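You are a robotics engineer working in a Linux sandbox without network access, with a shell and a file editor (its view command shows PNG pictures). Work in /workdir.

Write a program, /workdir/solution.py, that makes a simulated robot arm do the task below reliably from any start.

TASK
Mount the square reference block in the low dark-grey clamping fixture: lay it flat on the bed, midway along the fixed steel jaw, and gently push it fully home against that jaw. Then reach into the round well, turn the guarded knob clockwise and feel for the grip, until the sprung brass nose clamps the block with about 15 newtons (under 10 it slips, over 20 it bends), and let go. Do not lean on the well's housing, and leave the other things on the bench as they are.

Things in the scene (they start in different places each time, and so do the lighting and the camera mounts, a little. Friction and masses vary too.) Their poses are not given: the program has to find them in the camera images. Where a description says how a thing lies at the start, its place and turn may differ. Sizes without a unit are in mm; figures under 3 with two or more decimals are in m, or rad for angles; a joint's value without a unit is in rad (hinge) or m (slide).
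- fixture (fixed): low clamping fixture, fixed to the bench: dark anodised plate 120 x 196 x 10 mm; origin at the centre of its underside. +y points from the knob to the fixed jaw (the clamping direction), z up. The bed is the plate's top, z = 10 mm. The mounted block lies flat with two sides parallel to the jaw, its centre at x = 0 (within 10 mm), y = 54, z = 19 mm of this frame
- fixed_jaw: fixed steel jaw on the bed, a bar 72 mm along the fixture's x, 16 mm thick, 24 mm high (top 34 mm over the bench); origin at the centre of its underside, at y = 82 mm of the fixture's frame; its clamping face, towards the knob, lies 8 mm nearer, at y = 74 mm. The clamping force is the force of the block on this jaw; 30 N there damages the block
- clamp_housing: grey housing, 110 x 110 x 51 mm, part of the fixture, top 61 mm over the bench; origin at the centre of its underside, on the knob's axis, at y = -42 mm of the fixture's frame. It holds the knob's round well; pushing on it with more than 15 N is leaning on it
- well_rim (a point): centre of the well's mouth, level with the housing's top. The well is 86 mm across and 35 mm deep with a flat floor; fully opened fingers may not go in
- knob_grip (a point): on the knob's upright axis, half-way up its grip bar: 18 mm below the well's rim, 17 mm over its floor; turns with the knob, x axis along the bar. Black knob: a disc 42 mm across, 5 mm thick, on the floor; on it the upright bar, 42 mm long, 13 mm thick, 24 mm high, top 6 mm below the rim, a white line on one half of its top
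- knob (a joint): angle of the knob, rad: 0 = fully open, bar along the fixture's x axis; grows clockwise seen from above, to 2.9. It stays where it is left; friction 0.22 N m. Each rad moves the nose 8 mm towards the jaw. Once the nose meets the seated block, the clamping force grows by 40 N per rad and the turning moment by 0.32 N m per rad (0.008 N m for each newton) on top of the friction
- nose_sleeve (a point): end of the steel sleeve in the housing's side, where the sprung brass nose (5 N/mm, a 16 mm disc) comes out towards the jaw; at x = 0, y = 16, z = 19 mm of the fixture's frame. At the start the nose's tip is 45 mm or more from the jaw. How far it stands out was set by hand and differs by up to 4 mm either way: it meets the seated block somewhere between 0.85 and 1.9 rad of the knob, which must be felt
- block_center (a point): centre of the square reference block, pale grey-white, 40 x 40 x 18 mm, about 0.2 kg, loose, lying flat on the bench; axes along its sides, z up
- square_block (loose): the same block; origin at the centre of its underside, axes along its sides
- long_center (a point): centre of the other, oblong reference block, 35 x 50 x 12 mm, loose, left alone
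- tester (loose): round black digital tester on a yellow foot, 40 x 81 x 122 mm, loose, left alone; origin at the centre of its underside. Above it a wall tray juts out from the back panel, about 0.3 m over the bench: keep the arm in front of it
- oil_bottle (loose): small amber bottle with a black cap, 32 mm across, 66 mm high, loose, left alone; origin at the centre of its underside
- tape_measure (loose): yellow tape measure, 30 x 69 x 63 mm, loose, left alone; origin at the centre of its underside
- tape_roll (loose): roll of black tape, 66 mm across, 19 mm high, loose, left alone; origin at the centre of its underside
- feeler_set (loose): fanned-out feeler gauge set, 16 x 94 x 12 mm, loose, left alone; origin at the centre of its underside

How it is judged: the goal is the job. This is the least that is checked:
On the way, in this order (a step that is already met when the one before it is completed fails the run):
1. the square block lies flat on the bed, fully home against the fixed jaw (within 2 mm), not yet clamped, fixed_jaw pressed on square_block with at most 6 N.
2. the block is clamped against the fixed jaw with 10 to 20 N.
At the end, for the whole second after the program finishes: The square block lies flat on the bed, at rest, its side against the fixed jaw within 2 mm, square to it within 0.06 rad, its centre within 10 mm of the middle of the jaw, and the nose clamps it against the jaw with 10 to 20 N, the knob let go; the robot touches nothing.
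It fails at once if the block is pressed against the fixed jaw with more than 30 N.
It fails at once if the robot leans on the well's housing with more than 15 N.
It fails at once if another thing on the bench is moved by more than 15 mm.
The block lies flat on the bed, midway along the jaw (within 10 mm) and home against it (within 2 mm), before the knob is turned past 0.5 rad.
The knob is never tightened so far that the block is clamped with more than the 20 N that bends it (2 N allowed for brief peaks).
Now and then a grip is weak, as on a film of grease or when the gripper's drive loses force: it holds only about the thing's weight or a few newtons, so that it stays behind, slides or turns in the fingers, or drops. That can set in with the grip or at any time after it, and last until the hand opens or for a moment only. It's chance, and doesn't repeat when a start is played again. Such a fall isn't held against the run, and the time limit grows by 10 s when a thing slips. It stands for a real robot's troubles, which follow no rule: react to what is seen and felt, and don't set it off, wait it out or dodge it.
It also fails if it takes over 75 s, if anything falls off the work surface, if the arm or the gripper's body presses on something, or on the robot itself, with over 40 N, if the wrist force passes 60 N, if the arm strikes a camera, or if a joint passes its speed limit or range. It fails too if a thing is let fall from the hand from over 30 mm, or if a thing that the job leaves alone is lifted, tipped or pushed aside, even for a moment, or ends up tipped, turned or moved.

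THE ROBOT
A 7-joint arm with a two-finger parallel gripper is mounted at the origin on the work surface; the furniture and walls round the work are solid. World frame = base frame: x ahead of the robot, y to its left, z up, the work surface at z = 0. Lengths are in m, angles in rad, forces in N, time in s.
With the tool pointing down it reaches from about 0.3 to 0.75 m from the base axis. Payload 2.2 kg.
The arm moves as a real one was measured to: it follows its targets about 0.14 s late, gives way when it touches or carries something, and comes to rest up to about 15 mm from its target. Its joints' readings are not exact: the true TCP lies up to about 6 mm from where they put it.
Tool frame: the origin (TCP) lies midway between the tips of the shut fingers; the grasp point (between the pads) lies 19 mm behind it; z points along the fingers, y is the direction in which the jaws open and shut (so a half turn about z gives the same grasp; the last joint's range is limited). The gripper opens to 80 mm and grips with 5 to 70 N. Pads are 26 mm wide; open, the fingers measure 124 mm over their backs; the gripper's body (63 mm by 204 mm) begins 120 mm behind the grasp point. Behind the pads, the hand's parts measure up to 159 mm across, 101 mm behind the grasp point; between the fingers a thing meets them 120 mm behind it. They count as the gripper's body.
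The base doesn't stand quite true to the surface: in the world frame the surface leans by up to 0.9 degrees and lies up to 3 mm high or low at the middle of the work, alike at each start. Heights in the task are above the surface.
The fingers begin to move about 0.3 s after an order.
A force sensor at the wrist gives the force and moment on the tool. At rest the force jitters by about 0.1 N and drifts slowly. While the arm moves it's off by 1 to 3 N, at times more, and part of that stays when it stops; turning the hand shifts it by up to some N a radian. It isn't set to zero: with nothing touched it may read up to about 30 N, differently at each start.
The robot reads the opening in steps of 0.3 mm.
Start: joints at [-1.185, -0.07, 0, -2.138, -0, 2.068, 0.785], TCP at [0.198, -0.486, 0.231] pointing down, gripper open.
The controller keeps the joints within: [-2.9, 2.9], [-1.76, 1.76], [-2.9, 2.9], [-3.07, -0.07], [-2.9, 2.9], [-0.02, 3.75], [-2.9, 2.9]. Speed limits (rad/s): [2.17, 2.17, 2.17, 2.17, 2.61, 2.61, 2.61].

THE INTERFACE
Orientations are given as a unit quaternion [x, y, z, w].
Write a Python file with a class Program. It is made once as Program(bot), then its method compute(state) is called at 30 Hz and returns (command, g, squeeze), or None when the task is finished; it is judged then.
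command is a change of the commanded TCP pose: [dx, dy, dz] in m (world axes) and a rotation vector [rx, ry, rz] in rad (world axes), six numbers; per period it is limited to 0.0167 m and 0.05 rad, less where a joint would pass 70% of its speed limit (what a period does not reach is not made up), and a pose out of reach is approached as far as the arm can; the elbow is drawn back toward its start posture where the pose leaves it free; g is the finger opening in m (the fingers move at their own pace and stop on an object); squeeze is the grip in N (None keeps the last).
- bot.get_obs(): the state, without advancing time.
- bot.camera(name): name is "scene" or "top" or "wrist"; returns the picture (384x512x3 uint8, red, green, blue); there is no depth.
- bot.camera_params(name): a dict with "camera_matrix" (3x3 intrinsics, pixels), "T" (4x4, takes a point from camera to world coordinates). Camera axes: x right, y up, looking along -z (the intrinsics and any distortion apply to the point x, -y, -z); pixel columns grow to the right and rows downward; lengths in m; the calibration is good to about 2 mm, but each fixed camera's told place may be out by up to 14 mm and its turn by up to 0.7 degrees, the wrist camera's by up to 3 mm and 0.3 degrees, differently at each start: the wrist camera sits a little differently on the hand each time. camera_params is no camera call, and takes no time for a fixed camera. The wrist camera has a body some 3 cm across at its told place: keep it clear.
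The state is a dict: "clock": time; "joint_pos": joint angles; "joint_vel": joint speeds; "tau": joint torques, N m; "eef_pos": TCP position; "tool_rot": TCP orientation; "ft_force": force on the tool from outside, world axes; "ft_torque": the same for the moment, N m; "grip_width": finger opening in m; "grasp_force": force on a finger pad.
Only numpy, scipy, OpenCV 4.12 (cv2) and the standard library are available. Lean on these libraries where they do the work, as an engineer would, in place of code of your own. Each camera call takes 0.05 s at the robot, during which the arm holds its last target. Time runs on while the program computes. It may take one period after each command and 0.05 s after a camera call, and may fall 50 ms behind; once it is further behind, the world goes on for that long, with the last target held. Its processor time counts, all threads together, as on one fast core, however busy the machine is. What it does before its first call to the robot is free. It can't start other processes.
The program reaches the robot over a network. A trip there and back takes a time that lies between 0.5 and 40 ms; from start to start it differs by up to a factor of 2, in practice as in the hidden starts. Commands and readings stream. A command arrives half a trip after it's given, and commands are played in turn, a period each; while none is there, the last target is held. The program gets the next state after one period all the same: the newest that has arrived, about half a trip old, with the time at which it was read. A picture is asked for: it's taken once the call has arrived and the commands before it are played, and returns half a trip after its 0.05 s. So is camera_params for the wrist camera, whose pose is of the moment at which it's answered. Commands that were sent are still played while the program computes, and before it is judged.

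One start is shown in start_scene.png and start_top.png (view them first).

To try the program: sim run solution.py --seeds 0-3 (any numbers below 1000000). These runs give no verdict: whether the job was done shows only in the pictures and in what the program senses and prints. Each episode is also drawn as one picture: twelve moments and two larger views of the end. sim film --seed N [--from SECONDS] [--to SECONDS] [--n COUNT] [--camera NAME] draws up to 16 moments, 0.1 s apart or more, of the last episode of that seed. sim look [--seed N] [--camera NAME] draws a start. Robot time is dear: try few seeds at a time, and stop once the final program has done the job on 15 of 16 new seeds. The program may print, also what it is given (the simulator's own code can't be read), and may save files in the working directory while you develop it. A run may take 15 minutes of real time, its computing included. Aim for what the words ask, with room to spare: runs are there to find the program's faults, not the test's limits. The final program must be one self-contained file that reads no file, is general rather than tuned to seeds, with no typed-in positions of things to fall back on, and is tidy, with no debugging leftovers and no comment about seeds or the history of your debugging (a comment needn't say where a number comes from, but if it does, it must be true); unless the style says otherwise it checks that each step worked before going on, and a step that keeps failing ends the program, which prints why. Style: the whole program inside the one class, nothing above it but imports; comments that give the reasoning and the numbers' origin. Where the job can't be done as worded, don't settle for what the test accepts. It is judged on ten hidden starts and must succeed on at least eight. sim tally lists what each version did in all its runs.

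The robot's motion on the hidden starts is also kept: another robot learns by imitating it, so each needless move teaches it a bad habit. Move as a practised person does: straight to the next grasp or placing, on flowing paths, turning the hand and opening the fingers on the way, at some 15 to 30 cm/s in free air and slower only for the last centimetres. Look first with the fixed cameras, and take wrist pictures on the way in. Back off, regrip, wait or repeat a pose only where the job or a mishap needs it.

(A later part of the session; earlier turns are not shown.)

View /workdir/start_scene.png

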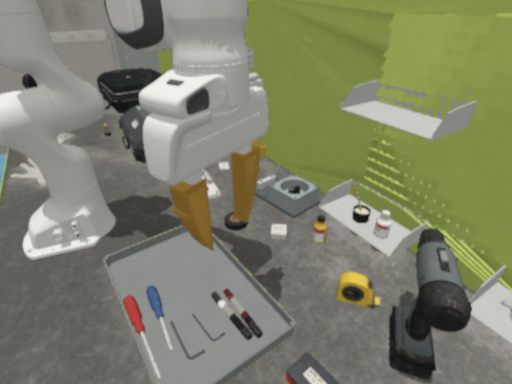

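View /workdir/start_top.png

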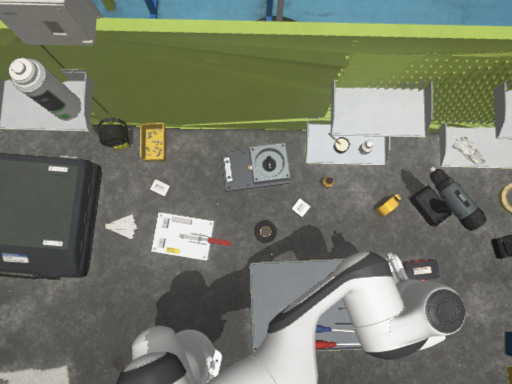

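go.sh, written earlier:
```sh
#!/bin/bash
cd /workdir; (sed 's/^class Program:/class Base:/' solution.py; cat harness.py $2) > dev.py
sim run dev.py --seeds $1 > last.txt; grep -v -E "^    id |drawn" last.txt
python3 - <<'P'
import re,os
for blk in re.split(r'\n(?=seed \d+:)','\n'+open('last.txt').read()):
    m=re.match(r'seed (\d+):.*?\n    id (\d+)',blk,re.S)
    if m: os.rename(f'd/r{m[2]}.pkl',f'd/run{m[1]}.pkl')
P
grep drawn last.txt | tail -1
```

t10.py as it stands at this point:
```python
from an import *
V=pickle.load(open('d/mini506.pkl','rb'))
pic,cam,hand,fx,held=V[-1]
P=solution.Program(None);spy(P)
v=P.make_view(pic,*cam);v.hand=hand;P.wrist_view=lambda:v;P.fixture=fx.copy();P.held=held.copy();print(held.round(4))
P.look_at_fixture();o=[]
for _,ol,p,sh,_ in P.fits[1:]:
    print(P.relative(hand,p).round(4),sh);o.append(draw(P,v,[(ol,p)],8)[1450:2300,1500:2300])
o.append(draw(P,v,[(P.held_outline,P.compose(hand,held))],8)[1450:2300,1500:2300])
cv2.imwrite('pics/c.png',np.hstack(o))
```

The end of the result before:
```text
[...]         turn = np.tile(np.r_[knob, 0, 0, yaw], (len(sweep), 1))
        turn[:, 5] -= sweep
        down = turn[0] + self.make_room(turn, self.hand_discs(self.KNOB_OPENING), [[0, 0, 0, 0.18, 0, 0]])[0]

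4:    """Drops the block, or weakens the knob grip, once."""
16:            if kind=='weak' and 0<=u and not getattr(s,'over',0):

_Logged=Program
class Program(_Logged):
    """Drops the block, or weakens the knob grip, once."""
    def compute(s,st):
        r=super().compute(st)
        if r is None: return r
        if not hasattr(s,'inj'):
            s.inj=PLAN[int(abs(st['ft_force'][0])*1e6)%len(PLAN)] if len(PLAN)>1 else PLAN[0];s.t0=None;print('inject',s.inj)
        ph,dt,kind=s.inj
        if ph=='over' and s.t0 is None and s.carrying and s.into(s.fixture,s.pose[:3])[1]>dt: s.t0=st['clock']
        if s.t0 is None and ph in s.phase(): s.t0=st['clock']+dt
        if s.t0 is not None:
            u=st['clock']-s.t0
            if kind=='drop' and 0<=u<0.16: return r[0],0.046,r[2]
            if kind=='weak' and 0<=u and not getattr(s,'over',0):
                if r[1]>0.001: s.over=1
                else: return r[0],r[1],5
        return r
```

```bash
cd /workdir && cat > inj4.py <<'E'
_H=Program
class Program(_H):
    def push_home(s):
        g=super().push_home();h=s.held
        while True:
            if s.force(3)@s.rotation(s.fixture).apply([0,1,0])-s.rest_force@s.rotation(s.fixture).apply([0,1,0])<-2.5: s.held=h+[.009,0,0,0,0,0]
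            try: next(g)
            except StopIteration as e: print('push ->',e.value,s.block_in_fixture()[:3].round(4));return e.value
            yield
E
./go.sh 142 inj4.py; ./go.sh 506 inj2.py; (cat inject.py; echo "PLAN=[('carry',0.25,'drop')]") > inj1.py; ./go.sh 511 inj1.py
```

```text
seed 142: ran (20.15 s)
  peaks (forces smoothed over 0.04 s; joint_speed as a share of its limit): {'wrist_N': 6.27, 'joint_speed': 0.39}
  printed:
    push -> True [0.0008 0.0625 0.0084]
    Contact at 1.19 rad; clamped with 15.4 N by angle, 14.8 N by moment.
1 run
seed 142 drawn, picture: /workdir/pics/film_117_142.png
seed 506: ran (32.71 s)
  peaks (forces smoothed over 0.04 s; joint_speed as a share of its limit): {'wrist_N': 4.64, 'joint_speed': 0.5}
  printed:
    The block did not go home: putting it back to take it afresh.
    Contact at 1.27 rad; clamped with 15.5 N by angle, 14.7 N by moment.
1 run
seed 506 drawn, picture: /workdir/pics/film_118_506.png
seed 511: ran (27.55 s, 0.12 s of it while the program computed)
  peaks (forces smoothed over 0.04 s; joint_speed as a share of its limit): {'wrist_N': 5.31, 'joint_speed': 0.6}
  printed:
    inject ('carry', 0.25, 'drop')
    Slip: the block left the fingers.
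    The block caught on the jaw.
    Contact at 1.30 rad; clamped with 15.8 N by angle, 14.9 N by moment.
1 run
seed 511 drawn, picture: /workdir/pics/film_119_511.png
```

```bash
cd /workdir && sed -n 1,116p solution.py; sed -n 462,680p solution.py; awk 'length>120' solution.py; python3 - <<'E'
import re
s=open('/workdir/solution.py').read()
for n in re.findall(r'def (\w+)',s)+re.findall(r'\b([A-Z_]{3,})\b(?=[ ,].*=)',s):
    if len(re.findall(r'\b'+n+r'\b',s))<2: print('unused',n)
E
```

```text
from collections import deque
from types import SimpleNamespace

import cv2
import numpy as np
from scipy.optimize import least_squares
from scipy.spatial.transform import Rotation


class Program:
    """Mounts the square block in the fixture and clamps it by feel.

    The job is a generator (`run`) that is advanced once a period. It sets goals; `servo` turns
    them into commands. A pose is (x, y, z, roll, pitch, yaw) in the world. The hand's frame is the
    tool frame turned over about x, so that z points up the fingers and all angles but yaw are
    zero when the tool points down. Units are m, rad, N and s.
    """

    class Failure(Exception):
        """A step cannot be done; the message says why."""

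    class Slip(Exception):
        """The block is no longer held."""

    # The things, from the task's description. The fixture's frame is used as given there.
    BLOCK_SIDE, BLOCK_HEIGHT = 0.040, 0.018
    BED_Z, JAW_TOP, HOUSING_TOP, BAR_TOP = 0.010, 0.034, 0.061, 0.055
    SEAT_Y, JAW_Y, KNOB_Y = 0.054, 0.082, -0.042
    BAR_THICKNESS, PAD_WIDTH = 0.013, 0.026
    NEWTON_PER_RAD, MOMENT_PER_RAD = 40.0, 0.32
    CLAMP_FORCE = 15.0

    # Built-in furniture that the hand must keep out of, as boxes (low corner, high corner). The
    # back panel was found by touch; the rest was measured in the fixed cameras' pictures.
    FURNITURE = np.array([
        [[0.688, -9, -9], [9, 9, 9]],                # back panel
        [[0.562, 0.208, 0.33], [9, 9, 9]],           # left wall tray, and what stands in it
        [[0.562, -9, 0.33], [9, -0.348, 9]],         # upper right wall tray
        [[0.562, -9, 0.042], [9, -0.321, 0.056]],    # floor of the lower right wall tray ...
        [[0.576, -9, 0.042], [9, -0.321, 0.122]],    # ... and its sides and bottles
        [[-9, 0.29, -9], [0.55, 9, 0.125]],          # tool case
        [[0.33, -9, -9], [9, -0.61, 0.22]],          # drill
    ])
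    # Jaw and housing, in the fixture's frame.
    FIXTURE_PARTS = np.array([[[-0.036, 0.074, -9], [0.036, 0.090, JAW_TOP]],
                              [[-0.055, -0.097, -9], [0.055, 0.013, HOUSING_TOP]]])
    MARGIN = 0.009          # kept from the furniture: the TCP's reading may be 6 mm out
    DETOUR = np.diag([0.06, 0.06, 0, 0.12, 0.12, 0])[[0, 1, 3, 4]]     # the most it shifts and leans to pass

    # The part of the bench that is searched (centre, half sizes), and the plan views' cell.
    WORK_AREA = (0.47, -0.11), (0.21, 0.47)
    CELL = BLOCK_SIDE / 12

    # Motion.
    SPEED, TURN_RATE = 0.27, 1.15   # cruise; the rate leaves the servo room under 0.05 rad a period
    TRAVEL_Z = 0.088                # fingertips and block clear the 66 mm bottle by about 20 mm
    LOOK_Z = 0.105                  # from here the wrist camera sees the block past the fingertips
    PICK_OPENING, PICK_SQUEEZE = 0.056, 30.0
    KNOB_OPENING, KNOB_SQUEEZE = 0.028, 40.0    # 0.34 N m over a 26 mm pad takes 13 N
    FINGER_DELAY = 0.3
    PAD_GIVE = 0.0023               # the pads are soft: a gripped thing reads this much thinner

    # The arm: link table (a, d, alpha) and a spring, damper and friction model fitted to its
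    # logged free motion. Springs and dampers act at the joints and at the flange.
    LINKS = [(0, 0.333, 0), (0, 0, -np.pi / 2), (0, 0.316, np.pi / 2), (0.0825, 0, np.pi / 2),
             (-0.0825, 0.384, -np.pi / 2), (0, 0, np.pi / 2), (0.088, 0, np.pi / 2)]
    WRIST_TO_FLANGE, WRIST_TO_TCP = 0.107, 0.3123
    JOINT_SPRING, FLANGE_SPRING = np.diag([47, 18, 79, 19, 38, 24, 10.]), np.repeat([330, 12.7], 3)
    JOINT_DAMPER, FLANGE_DAMPER = np.diag([8, 3.7, 5, 3.6, 4.1, 2.6, 1.3]), np.repeat([38, 1.55], 3)
    JOINT_FRICTION = np.array([0.68, 1.07, 0.69, 0.75, 0.88, 0.34, 0.35])
    LAG = 0.11                      # by which the servoed arm trails its path
    PERIOD = 1 / 30
    TURN_OVER = Rotation.from_quat([1, 0, 0, 0])

    def __init__(self, bot):
        self.bot = bot
        self.job = self.run()
        self.opening, self.squeeze = 0.080, self.PICK_SQUEEZE
        self.state = self.pose = None       # the newest readings, and the hand's pose in them
        self.wrist_matrix = None            # the wrist camera's intrinsics ...
        self.camera_mount = None            # ... and its pose on the hand

        self.fixture = self.block = None    # their poses, as well as they are known
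        self.clutter = None                 # points of other things near the block
        self.held = None                    # the block's pose in the hand ...
        self.held_at_first = None           # ... and that pose as it was gripped
        self.knob_start = None              # the knob's angle before it is touched
        self.knob_zero_yaw = None           # the hand's yaw, on the bar, at a knob angle of zero
        self.top_error_known = self.fixture_seen_close = self.carrying = self.dropped = self.felt_home = False

        self.time, self.clock = 0.0, None   # path time, and the robot's clock when it was updated
        self.goal = None                    # where the path ends
        self.strokes = []                   # (step, start, duration): overlapping parts of the path
        self.command = None                 # position and rotation commanded so far
        self.bias = np.zeros(6)             # the servo's integral
        self.integrate = np.ones(6)         # which axes the integral works on
        self.slide = np.zeros(7)            # the way each joint is sliding, -1 to 1
        self.soft = np.zeros((3, 3))        # projects onto the directions that yield to force
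        self.wanted_force = np.zeros(3)     # the sensor's reading to settle at in those directions
        self.rest_force = None              # its reading with the block held and touching nothing
        self.free_moments = []              # (yaw, moment) read in free air
        self.recent = deque(maxlen=15)      # the last states, for averaging the force sensor

        # Sizes are those of the bright faces and dark marks as measured in wrist pictures.
        self.block_outline = self.rectangle(0.0397, 0.0397, self.BLOCK_HEIGHT, 10, drop=self.BLOCK_HEIGHT)
        outline = self.rectangle(0.0397, 0.0397, self.BLOCK_HEIGHT, 19, drop=self.BLOCK_HEIGHT)
        # In the hand only the two free sides count: the fingers hide or shade the other two.
        self.held_outline = outline[outline[:, 1, 0] != 0]
        self.fixture_outline = np.concatenate([
            self.rectangle(0.0712, 0.0152, self.JAW_TOP, 12, self.JAW_Y, self.JAW_TOP - self.BED_Z),
            self.rectangle(0.104, 0.104, self.HOUSING_TOP, 12, self.KNOB_Y),
            self.dark_disc([0, self.KNOB_Y, self.HOUSING_TOP], 0.043, 32)])
        # The jaw's two screws and the foot of the knob, which are dark in any light.
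        self.fixture_marks = np.concatenate([
            self.dark_disc([-0.024, self.JAW_Y, self.JAW_TOP], 0.0047, 12),
            self.dark_disc([0.024, self.JAW_Y, self.JAW_TOP], 0.0047, 12),
            if (yield from self.wait(self.FINGER_DELAY + 0.8, holding)):
                return True
            if self.state["grip_width"] < width - 0.006:
                break
            print("The grip is weak: closing again.")
            yield from self.release(opening)
        return False

    def release(self, opening):
        self.opening = opening
        yield from self.wait(1.0, lambda: self.state["grip_width"] > opening - 0.005)

    # ------------------------------------------------------------------ where to put the hand

    def grasp_pose(self, yaw):
        """Fingertips 4 mm over the ground. Only if the furniture is in the way does the hand lean,
        or take the block up to 3 mm off its middle: any more, and a pad may meet the jaw first."""
        pose = np.r_[self.block[:2], self.block[2] + 0.004, 0, 0, yaw]
        ways = [[0.003 * np.cos(yaw), 0.003 * np.sin(yaw), 0, 0, 0, 0], [0, 0, 0, 0.15, 0, 0], [0, 0, 0, 0, 0.15, 0]]
        pose += self.make_room(self.column(pose, 0.04), self.hand_discs(self.PICK_OPENING), ways)[0]
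        # Leaning dips a corner of the fingertips.
        pose[2] += abs(pose[3]) * self.BLOCK_SIDE / 2 + abs(pose[4]) * self.PAD_WIDTH / 2
        return pose

    def choose_grasp_yaw(self):
        """Of the block's four sides, the grasp with room for the hand and the least turning."""
        seat = self.compose(self.fixture, [0, self.SEAT_Y, self.BED_Z, 0, 0, np.pi / 2])
        discs = self.hand_discs(self.PICK_OPENING)
        tips = discs[discs[:, 2] < 0.055]

        def cost(yaw):
            pose = self.grasp_pose(yaw)
            fingers = self.hull(pose[None], tips[:, :3])[0]
            distances = [self.box_distance(self.into(self.fixture, fingers), self.FIXTURE_PARTS).min(),
                         np.linalg.norm(self.clutter[:, None] - fingers[:, :2], axis=2).min(initial=1.0)]
            crowding = max(0.016 + tips[0, 3] - min(distances), self.intrusion(pose[None], discs).max())
            # The way down is judged with 15 mm to spare, for the top camera's error.
            detour = self.intrusion(self.column(pose, self.LOOK_Z), discs + [0, 0, 0, 0.015]).max()
            # In seconds: both legs' times, with charges for turning, leaning and lack of room.
            legs = np.array([pose - self.goal, seat - pose])
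            time = sum(self.cruise_time(leg) + 0.3 * abs(leg[5]) for leg in legs)
            return time + 15 * np.hypot(pose[3], pose[4]) + 400 * crowding + 30 * detour

        yaws = self.wrap(self.block[5], np.pi / 2) + np.pi / 2 * np.arange(-1, 3)
        return min((y for y in yaws if abs(self.last_joint(self.block, y)) < 2.7), key=cost)

    def placing_pose(self, gap, height):
        """The hand's pose for the block's underside at `height`, `gap` short of the jaw.

        The fingers are at the block's free sides and the camera is over the jaw. If the back
        panel forces a lean, the block's low edge is at `height` and it settles when let go.
        """
        seat = self.compose(self.fixture, [0, self.SEAT_Y - gap, height, 0, 0, np.pi / 2])
        to_hand = self.relative(self.held, np.zeros(6))
        upright = self.compose(seat, to_hand)
        seat += self.make_room(upright[None], self.hand_discs(), [[0, 0, 0, 0.18, 0, 0]])[0]
        seat[2] += abs(self.relative(self.fixture, seat)[3]) * self.BLOCK_SIDE / 2
        return self.compose(seat, to_hand)

    def block_in_fixture(self):
        return self.relative(self.fixture, self.compose(self.pose, self.held))

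    def last_joint(self, position, yaw):
        """The last joint's angle with the tool down at that place and the elbow upright."""
        return np.arctan2(position[1], position[0]) + np.pi / 4 - yaw

    def hand_discs(self, opening=None):
        """The hand and what it carries as level discs (x, y, z, radius); by default as it is now."""
        if opening is None:
            opening = self.BLOCK_SIDE if self.carrying else self.opening
        # A finger is a wedge that thickens by 0.55 mm a mm, to 40 mm; discs fill its corners.
        discs = [[x, side * (opening / 2 + y), z, 0.008] for z in np.linspace(0.0, 0.117, 10)
                 for y in np.arange(min(0.55 * z, 0.04) - 0.007, -0.008, -0.02)
                 for x in (-0.006, 0.006) for side in (-1, 1)]
        discs += [[0, y, z, 0.034] for y in np.linspace(-0.069, 0.069, 7) for z in (0.139, 0.205)]    # body
        discs += [[0, y, 0.233, 0.032] for y in (0.046, 0.069)]                  # its raised end
        discs += [[0.066, -0.009, z, 0.019] for z in (0.17, 0.2)]                # camera
        discs += [[0, 0, z, 0.047] for z in np.linspace(0.23, 0.39, 9)]          # wrist
        discs += [[0, y, 0.252, 0.03] for y in (-0.04, -0.061)]                  # the wrist's handle
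        if self.carrying:
            corners = [[x, y, z] for x in (-0.011, 0.011) for y in (-0.011, 0.011) for z in (0.0, self.BLOCK_HEIGHT)]
            discs += [[*corner, 0.012] for corner in self.hull(self.held[None], np.array(corners))[0]]
        return np.array(discs)

    @staticmethod
    def column(pose, height):
        return pose + np.outer(np.linspace(0.0, height, 5), [0, 0, 1, 0, 0, 0])

    def hull(self, poses, points):
        return poses[:, None, :3] + points @ Rotation.from_euler("xyz", poses[:, 3:]).as_matrix().transpose(0, 2, 1)

    @staticmethod
    def box_distance(points, boxes):
        points = points.reshape(-1, 1, 3)
        return np.maximum(boxes[:, 0] - points, points - boxes[:, 1]).max(axis=2)

    def intrusion(self, poses, discs):
        """For each pose and disc, how far the disc lies within the margin of furniture beside it."""
        centres = self.hull(poses, discs[:, :3]).transpose(2, 0, 1)[:, None]
        low, high = self.FURNITURE.transpose(1, 2, 0)[..., None, None]
        x, y, z = np.maximum(low - centres, centres - high)
        distance = np.sqrt(np.maximum(x, 0) ** 2 + np.maximum(y, 0) ** 2) + np.minimum(np.maximum(x, y), 0)
        level = np.clip((self.MARGIN - z) / 0.004, 0.0, 1.0)
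        return (level * np.maximum(self.MARGIN + discs[:, 3] - distance, 0.0)).max(axis=0)

    def make_room(self, poses, discs, ways, shapes=None, allowed=0.0):
        """The least offsets, one for each of `shapes`, that take the poses clear of the furniture.

        An offset is made of at most once each of `ways`. A shape says how much of its offset goes
        to each pose; by default one offset goes to all. `allowed` is the intrusion to put up with.
        """
        shapes = np.ones((len(poses), 1)) if shapes is None else shapes
        ways, allowed = np.array(ways), np.broadcast_to(allowed, len(discs))
        size = shapes.shape[1] * len(ways)
        if (self.intrusion(poses, discs) - allowed).max() < 0.001:
            return np.zeros((shapes.shape[1], 6))
        near = self.intrusion(poses, discs + [0, 0, 0, 0.02]).any(axis=0)

        def excess(amounts, extra=0.0):
            # A whole way is worth 2 mm of intrusion.
            moved = poses + shapes @ amounts.reshape(-1, len(ways)) @ ways + extra
            return np.maximum(self.intrusion(moved, discs[near]) - allowed[near], 0.0) / 0.002

        def jacobian(amounts):
            here = excess(amounts)
            slopes = np.array([(excess(amounts, 0.001 * way) - here) / 0.001 for way in ways])
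            return np.vstack([np.einsum("wpd,ps->pdsw", slopes, shapes).reshape(-1, size), np.eye(size)])

        amounts = least_squares(lambda amounts: np.r_[excess(amounts).ravel(), amounts], np.zeros(size), jacobian,
                                bounds=(-1.0, 1.0), max_nfev=12, xtol=0.02, ftol=0.02).x
        return amounts.reshape(-1, len(ways)) @ ways

    def stand_back(self, pose, sink=0.0):
        """The pose, drawn back if it or the `sink` metres below it are too near the furniture."""
        return pose + self.make_room(self.column(pose, -sink), self.hand_discs(), self.DETOUR)[0]

    # ------------------------------------------------------------------ paths

    @staticmethod
    def progress(t, duration):
        """The share of a stroke done at time t: steady speed between two smooth ramps."""
        ramp = min(0.6, duration / 2)

        def run_up(t):
            u = min(max(t / ramp, 0.0), 1.0)
            return ramp * (u ** 3 - u ** 4 / 2) + max(t - ramp, 0.0)

        return (run_up(t) - run_up(t - duration + ramp)) / (duration - ramp)

    def path(self, t):
        """The planned pose at time t. Strokes add up, so overlapping ones round the corners."""
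        pose = self.goal.copy()
        for step, start, duration in self.strokes:
            pose -= step * (1.0 - self.progress(t - start, duration))
        return pose

    def motion(self, t):
        """The path's pose, velocity and linear acceleration at time t."""
        h = self.PERIOD
        before, now, after = (self.path(t + dt) for dt in (-h, 0.0, h))
        return now, self.difference(after, before) / (2 * h), (after - 2 * now + before)[:3] / h ** 2

    def cruise_time(self, step):
        return max(np.linalg.norm(step[:3]) / self.SPEED, abs(step[5]) / self.TURN_RATE)

    def move(self, pose=None, z=None, duration=None, least=0.5, delay=0.0):
        """Adds a stroke to a pose, or to a height; returns how long it takes."""
        if pose is None:
            pose = np.r_[self.goal[:2], z, self.goal[3:]]
        step = pose - self.goal
        if duration is None:
            cruise = self.cruise_time(step)
            duration = max(least, cruise + 0.6 if cruise > 0.6 else 2 * np.sqrt(0.6 * cruise))
        self.strokes.append((step, self.time + delay, duration))
        self.goal = np.array(pose, float)
        return duration

    def keep_clear(self, duration):
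        """Bends the coming stretch of the path round the furniture; its ends stay where they are."""
        knots, span = np.linspace(0.0, duration, max(3, round(duration / 0.65) + 1), retstep=True)
        times = np.linspace(0.0, duration, int(duration / 0.05))
        poses, discs = np.array([self.path(self.time + t) for t in times]), self.hand_discs()
        # Each inner knot has a bow that swells from the knot before it and fades to the next.
        ramps = np.array([[self.progress(t - knot, span) for knot in knots[:-1]] for t in times])
        # A short bow has to be small, or the arm overshoots. No part of the hand (its discs have
        # one radius) needs more room on the way than it gets at the ends.
        ways = self.DETOUR * min(1.0, span / 0.65) ** 2
        at_ends = self.intrusion(np.array([poses[0], poses[-1], self.goal]), discs).max(axis=0)
        allowed = (at_ends * (discs[:, 3, None] == discs[:, 3])).max(axis=1)
        bows = self.make_room(poses, discs, ways, -np.diff(ramps), allowed)
        if bows.any():
            steps = np.diff(bows, axis=0, prepend=0.0, append=0.0)
            self.strokes += [(step, self.time + knot, span) for step, knot in zip(steps, knots)]

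    def travel(self, pose):
        """Like `move`, but round the furniture."""
        duration = self.move(pose)
        self.keep_clear(duration)
        return duration

    def approach(self, hover, delay=0.0):
        """Travels to `hover` and rounds the corner into a slow sinking; returns when it is there."""
        sink = 0.032
        arrival = delay + self.move(self.stand_back(hover, sink), delay=delay)
        self.move(z=hover[2] - sink, duration=1.0, delay=arrival - 0.4)
        self.keep_clear(arrival)
        return arrival

    def descend(self, pose, duration):
        """Goes down to a pose, with the sideways part done early; returns how long it takes."""
        sideways = self.move(np.r_[pose[:2], self.goal[2], pose[3:]], least=0.5)
        duration = self.move(pose, duration=max(duration, sideways + 0.5))
        self.keep_clear(duration - 0.45)
        return duration

    def nudge(self, step):
        """Adds one period's worth of motion to the path."""
        self.move(self.goal + step, duration=4 * self.PERIOD)

unused __init__
unused compute
```

```bash
cd /workdir && md5sum solution.py && sim run solution.py --seeds 520-527 | grep -v drawn
```

```text
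1f40231ae0d50b9fef2acdb60cc26aea  solution.py
seed 520: ran (18.84 s)
  peaks (forces smoothed over 0.04 s; joint_speed as a share of its limit): {'wrist_N': 5.25, 'joint_speed': 0.52}
  printed:
    Contact at 1.35 rad; clamped with 15.5 N by angle, 13.4 N by moment.
seed 521: ran (18.91 s, 0.15 s of it while the program computed)
  peaks (forces smoothed over 0.04 s; joint_speed as a share of its limit): {'wrist_N': 4.88, 'joint_speed': 0.5}
  printed:
    Contact at 1.23 rad; clamped with 15.5 N by angle, 12.5 N by moment.
seed 522: ran (19.59 s)
  peaks (forces smoothed over 0.04 s; joint_speed as a share of its limit): {'wrist_N': 4.06, 'joint_speed': 0.5}
  printed:
    Contact at 1.24 rad; clamped with 15.6 N by angle, 13.9 N by moment.
seed 523: ran (20.58 s, 0.21 s of it while the program computed)
  peaks (forces smoothed over 0.04 s; joint_speed as a share of its limit): {'wrist_N': 3.9, 'joint_speed': 0.54}
  printed:
    Contact at 1.19 rad; clamped with 15.3 N by angle, 14.1 N by moment.
seed 524: ran (19.39 s, 0.2 s of it while the program computed)
  peaks (forces smoothed over 0.04 s; joint_speed as a share of its limit): {'wrist_N': 4.58, 'joint_speed': 0.51}
  printed:
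    Contact at 1.45 rad; clamped with 15.7 N by angle, 14.4 N by moment.
seed 525: ran (18.93 s, 0.05 s of it while the program computed)
  peaks (forces smoothed over 0.04 s; joint_speed as a share of its limit): {'wrist_N': 3.99, 'joint_speed': 0.54}
  printed:
    Contact at 0.92 rad; clamped with 15.5 N by angle, 13.0 N by moment.
seed 526: ran (20.61 s)
  peaks (forces smoothed over 0.04 s; joint_speed as a share of its limit): {'wrist_N': 4.79, 'joint_speed': 0.55}
  printed:
    Contact at 1.58 rad; clamped with 15.4 N by angle, 13.8 N by moment.
seed 527: ran (25.39 s, 0.05 s of it while the program computed)
  peaks (forces smoothed over 0.04 s; joint_speed as a share of its limit): {'wrist_N': 7.12, 'joint_speed': 0.61}
  printed:
    Slip: the block left the fingers.
    Contact at 1.57 rad; clamped with 15.5 N by angle, 13.6 N by moment.
8 run
```

```bash
cd /workdir && sim run solution.py --seeds 528-535 | grep -v drawn; sim tally | tail -4; python3 - <<'E'
import cv2,glob,numpy as np,os
o=[]
for s in range(520,536):
    f=max(glob.glob(f'pics/film_*_{s}.png'),key=os.path.getmtime);im=cv2.imread(f)[675:,:600]
    im=cv2.resize(im[40:400,60:540],(480,360));cv2.putText(im,str(s),(5,25),0,.8,(0,255,255),2);o.append(im)
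cv2.imwrite('pics/c.png',np.vstack([np.hstack(o[i:i+4]) for i in range(0,16,4)]))
E
```

View /workdir/pics/c.png

```text
seed 528: ran (20.42 s)
  peaks (forces smoothed over 0.04 s; joint_speed as a share of its limit): {'wrist_N': 8.11, 'joint_speed': 0.5}
  printed:
    Contact at 1.74 rad; clamped with 15.5 N by angle, 13.4 N by moment.
seed 529: ran (20.27 s, 0.07 s of it while the program computed)
  peaks (forces smoothed over 0.04 s; joint_speed as a share of its limit): {'wrist_N': 7.85, 'joint_speed': 0.57}
  printed:
    Contact at 1.33 rad; clamped with 15.4 N by angle, 13.7 N by moment.
seed 530: ran (19.42 s)
  peaks (forces smoothed over 0.04 s; joint_speed as a share of its limit): {'wrist_N': 4.64, 'joint_speed': 0.51}
  printed:
    Contact at 1.62 rad; clamped with 15.6 N by angle, 14.2 N by moment.
seed 531: ran (19.26 s, 0.07 s of it while the program computed)
  peaks (forces smoothed over 0.04 s; joint_speed as a share of its limit): {'wrist_N': 7.14, 'joint_speed': 0.5}
  printed:
    Contact at 1.52 rad; clamped with 15.3 N by angle, 14.0 N by moment.
seed 532: ran (20.47 s, 0.11 s of it while the program computed)
  peaks (forces smoothed over 0.04 s; joint_speed as a share of its limit): {'wrist_N': 3.82, 'joint_speed': 0.39}
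  printed:
    Contact at 1.15 rad; clamped with 15.6 N by angle, 12.8 N by moment.
seed 533: ran (19.44 s, 0.08 s of it while the program computed)
  peaks (forces smoothed over 0.04 s; joint_speed as a share of its limit): {'wrist_N': 5.66, 'joint_speed': 0.51}
  printed:
    Contact at 1.28 rad; clamped with 15.6 N by angle, 14.1 N by moment.
seed 534: ran (19.34 s, 0.05 s of it while the program computed)
  peaks (forces smoothed over 0.04 s; joint_speed as a share of its limit): {'wrist_N': 3.88, 'joint_speed': 0.39}
  printed:
    Contact at 1.13 rad; clamped with 15.6 N by angle, 14.8 N by moment.
seed 535: ran (19.14 s, 0.12 s of it while the program computed)
  peaks (forces smoothed over 0.04 s; joint_speed as a share of its limit): {'wrist_N': 5.14, 'joint_speed': 0.55}
  printed:
    Contact at 1.11 rad; clamped with 15.6 N by angle, 13.3 N by moment.
8 run
version 29, dev.py: 1 runs, on seeds 142; peak wrist force 6 N, highest fall 0 mm, largest shift of a thing to be left alone 0 mm
version 30, dev.py: 1 runs, on seeds 506; peak wrist force 5 N, highest fall 0 mm, largest shift of a thing to be left alone 0 mm
version 31, dev.py: 1 runs, on seeds 511; peak wrist force 5 N, highest fall 48 mm, largest shift of a thing to be left alone 0 mm
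version 32, solution.py as it stands: 16 runs, on seeds 520-535; peak wrist force 8 N, highest fall 0 mm, largest shift of a thing to be left alone 0 mm
```

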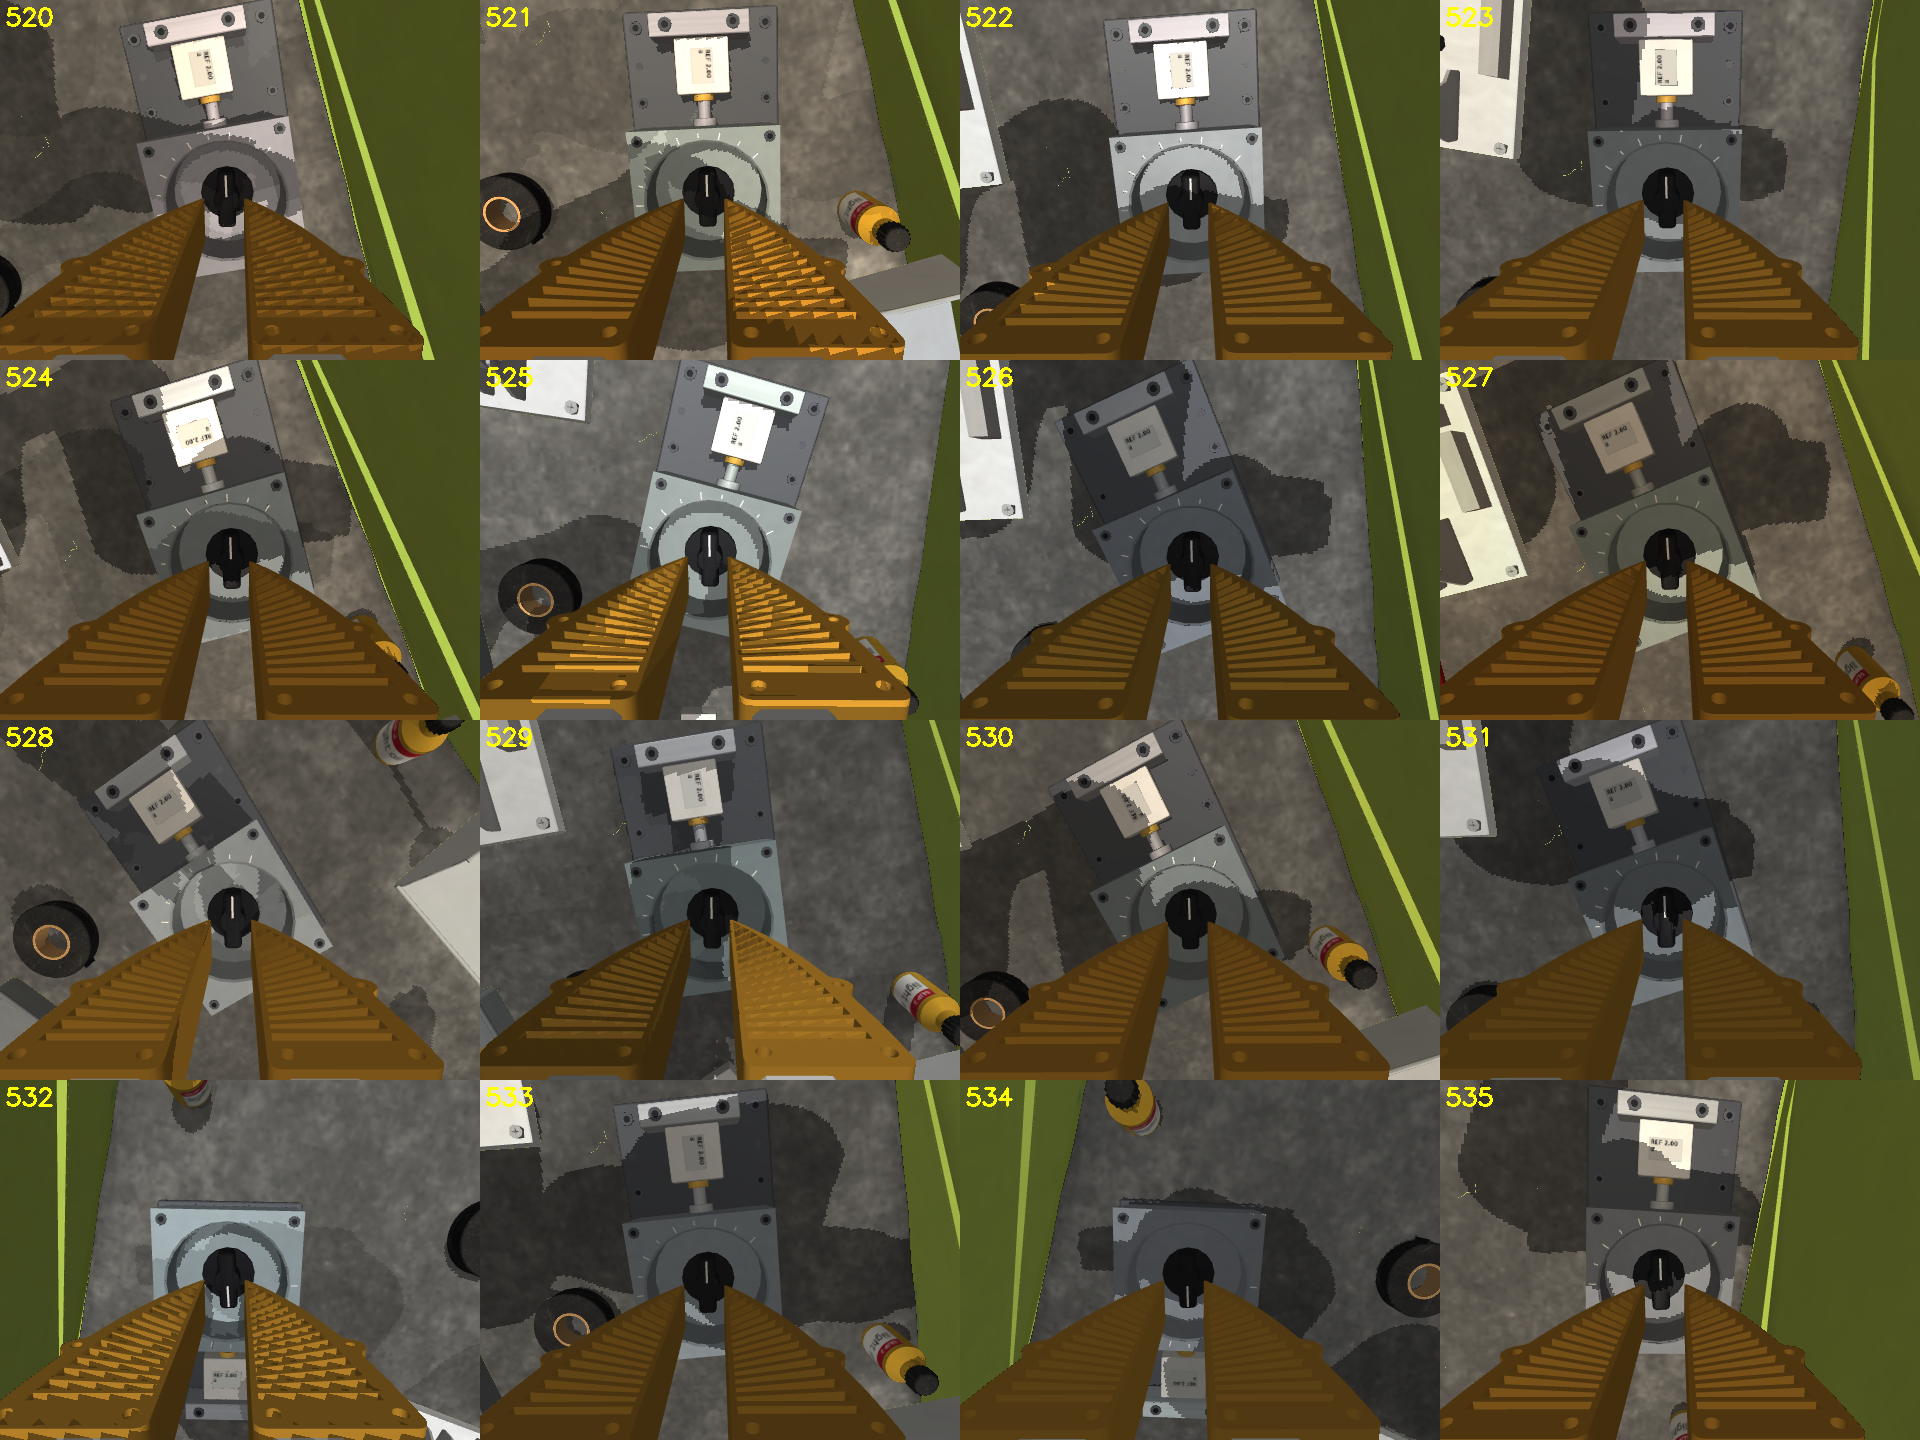

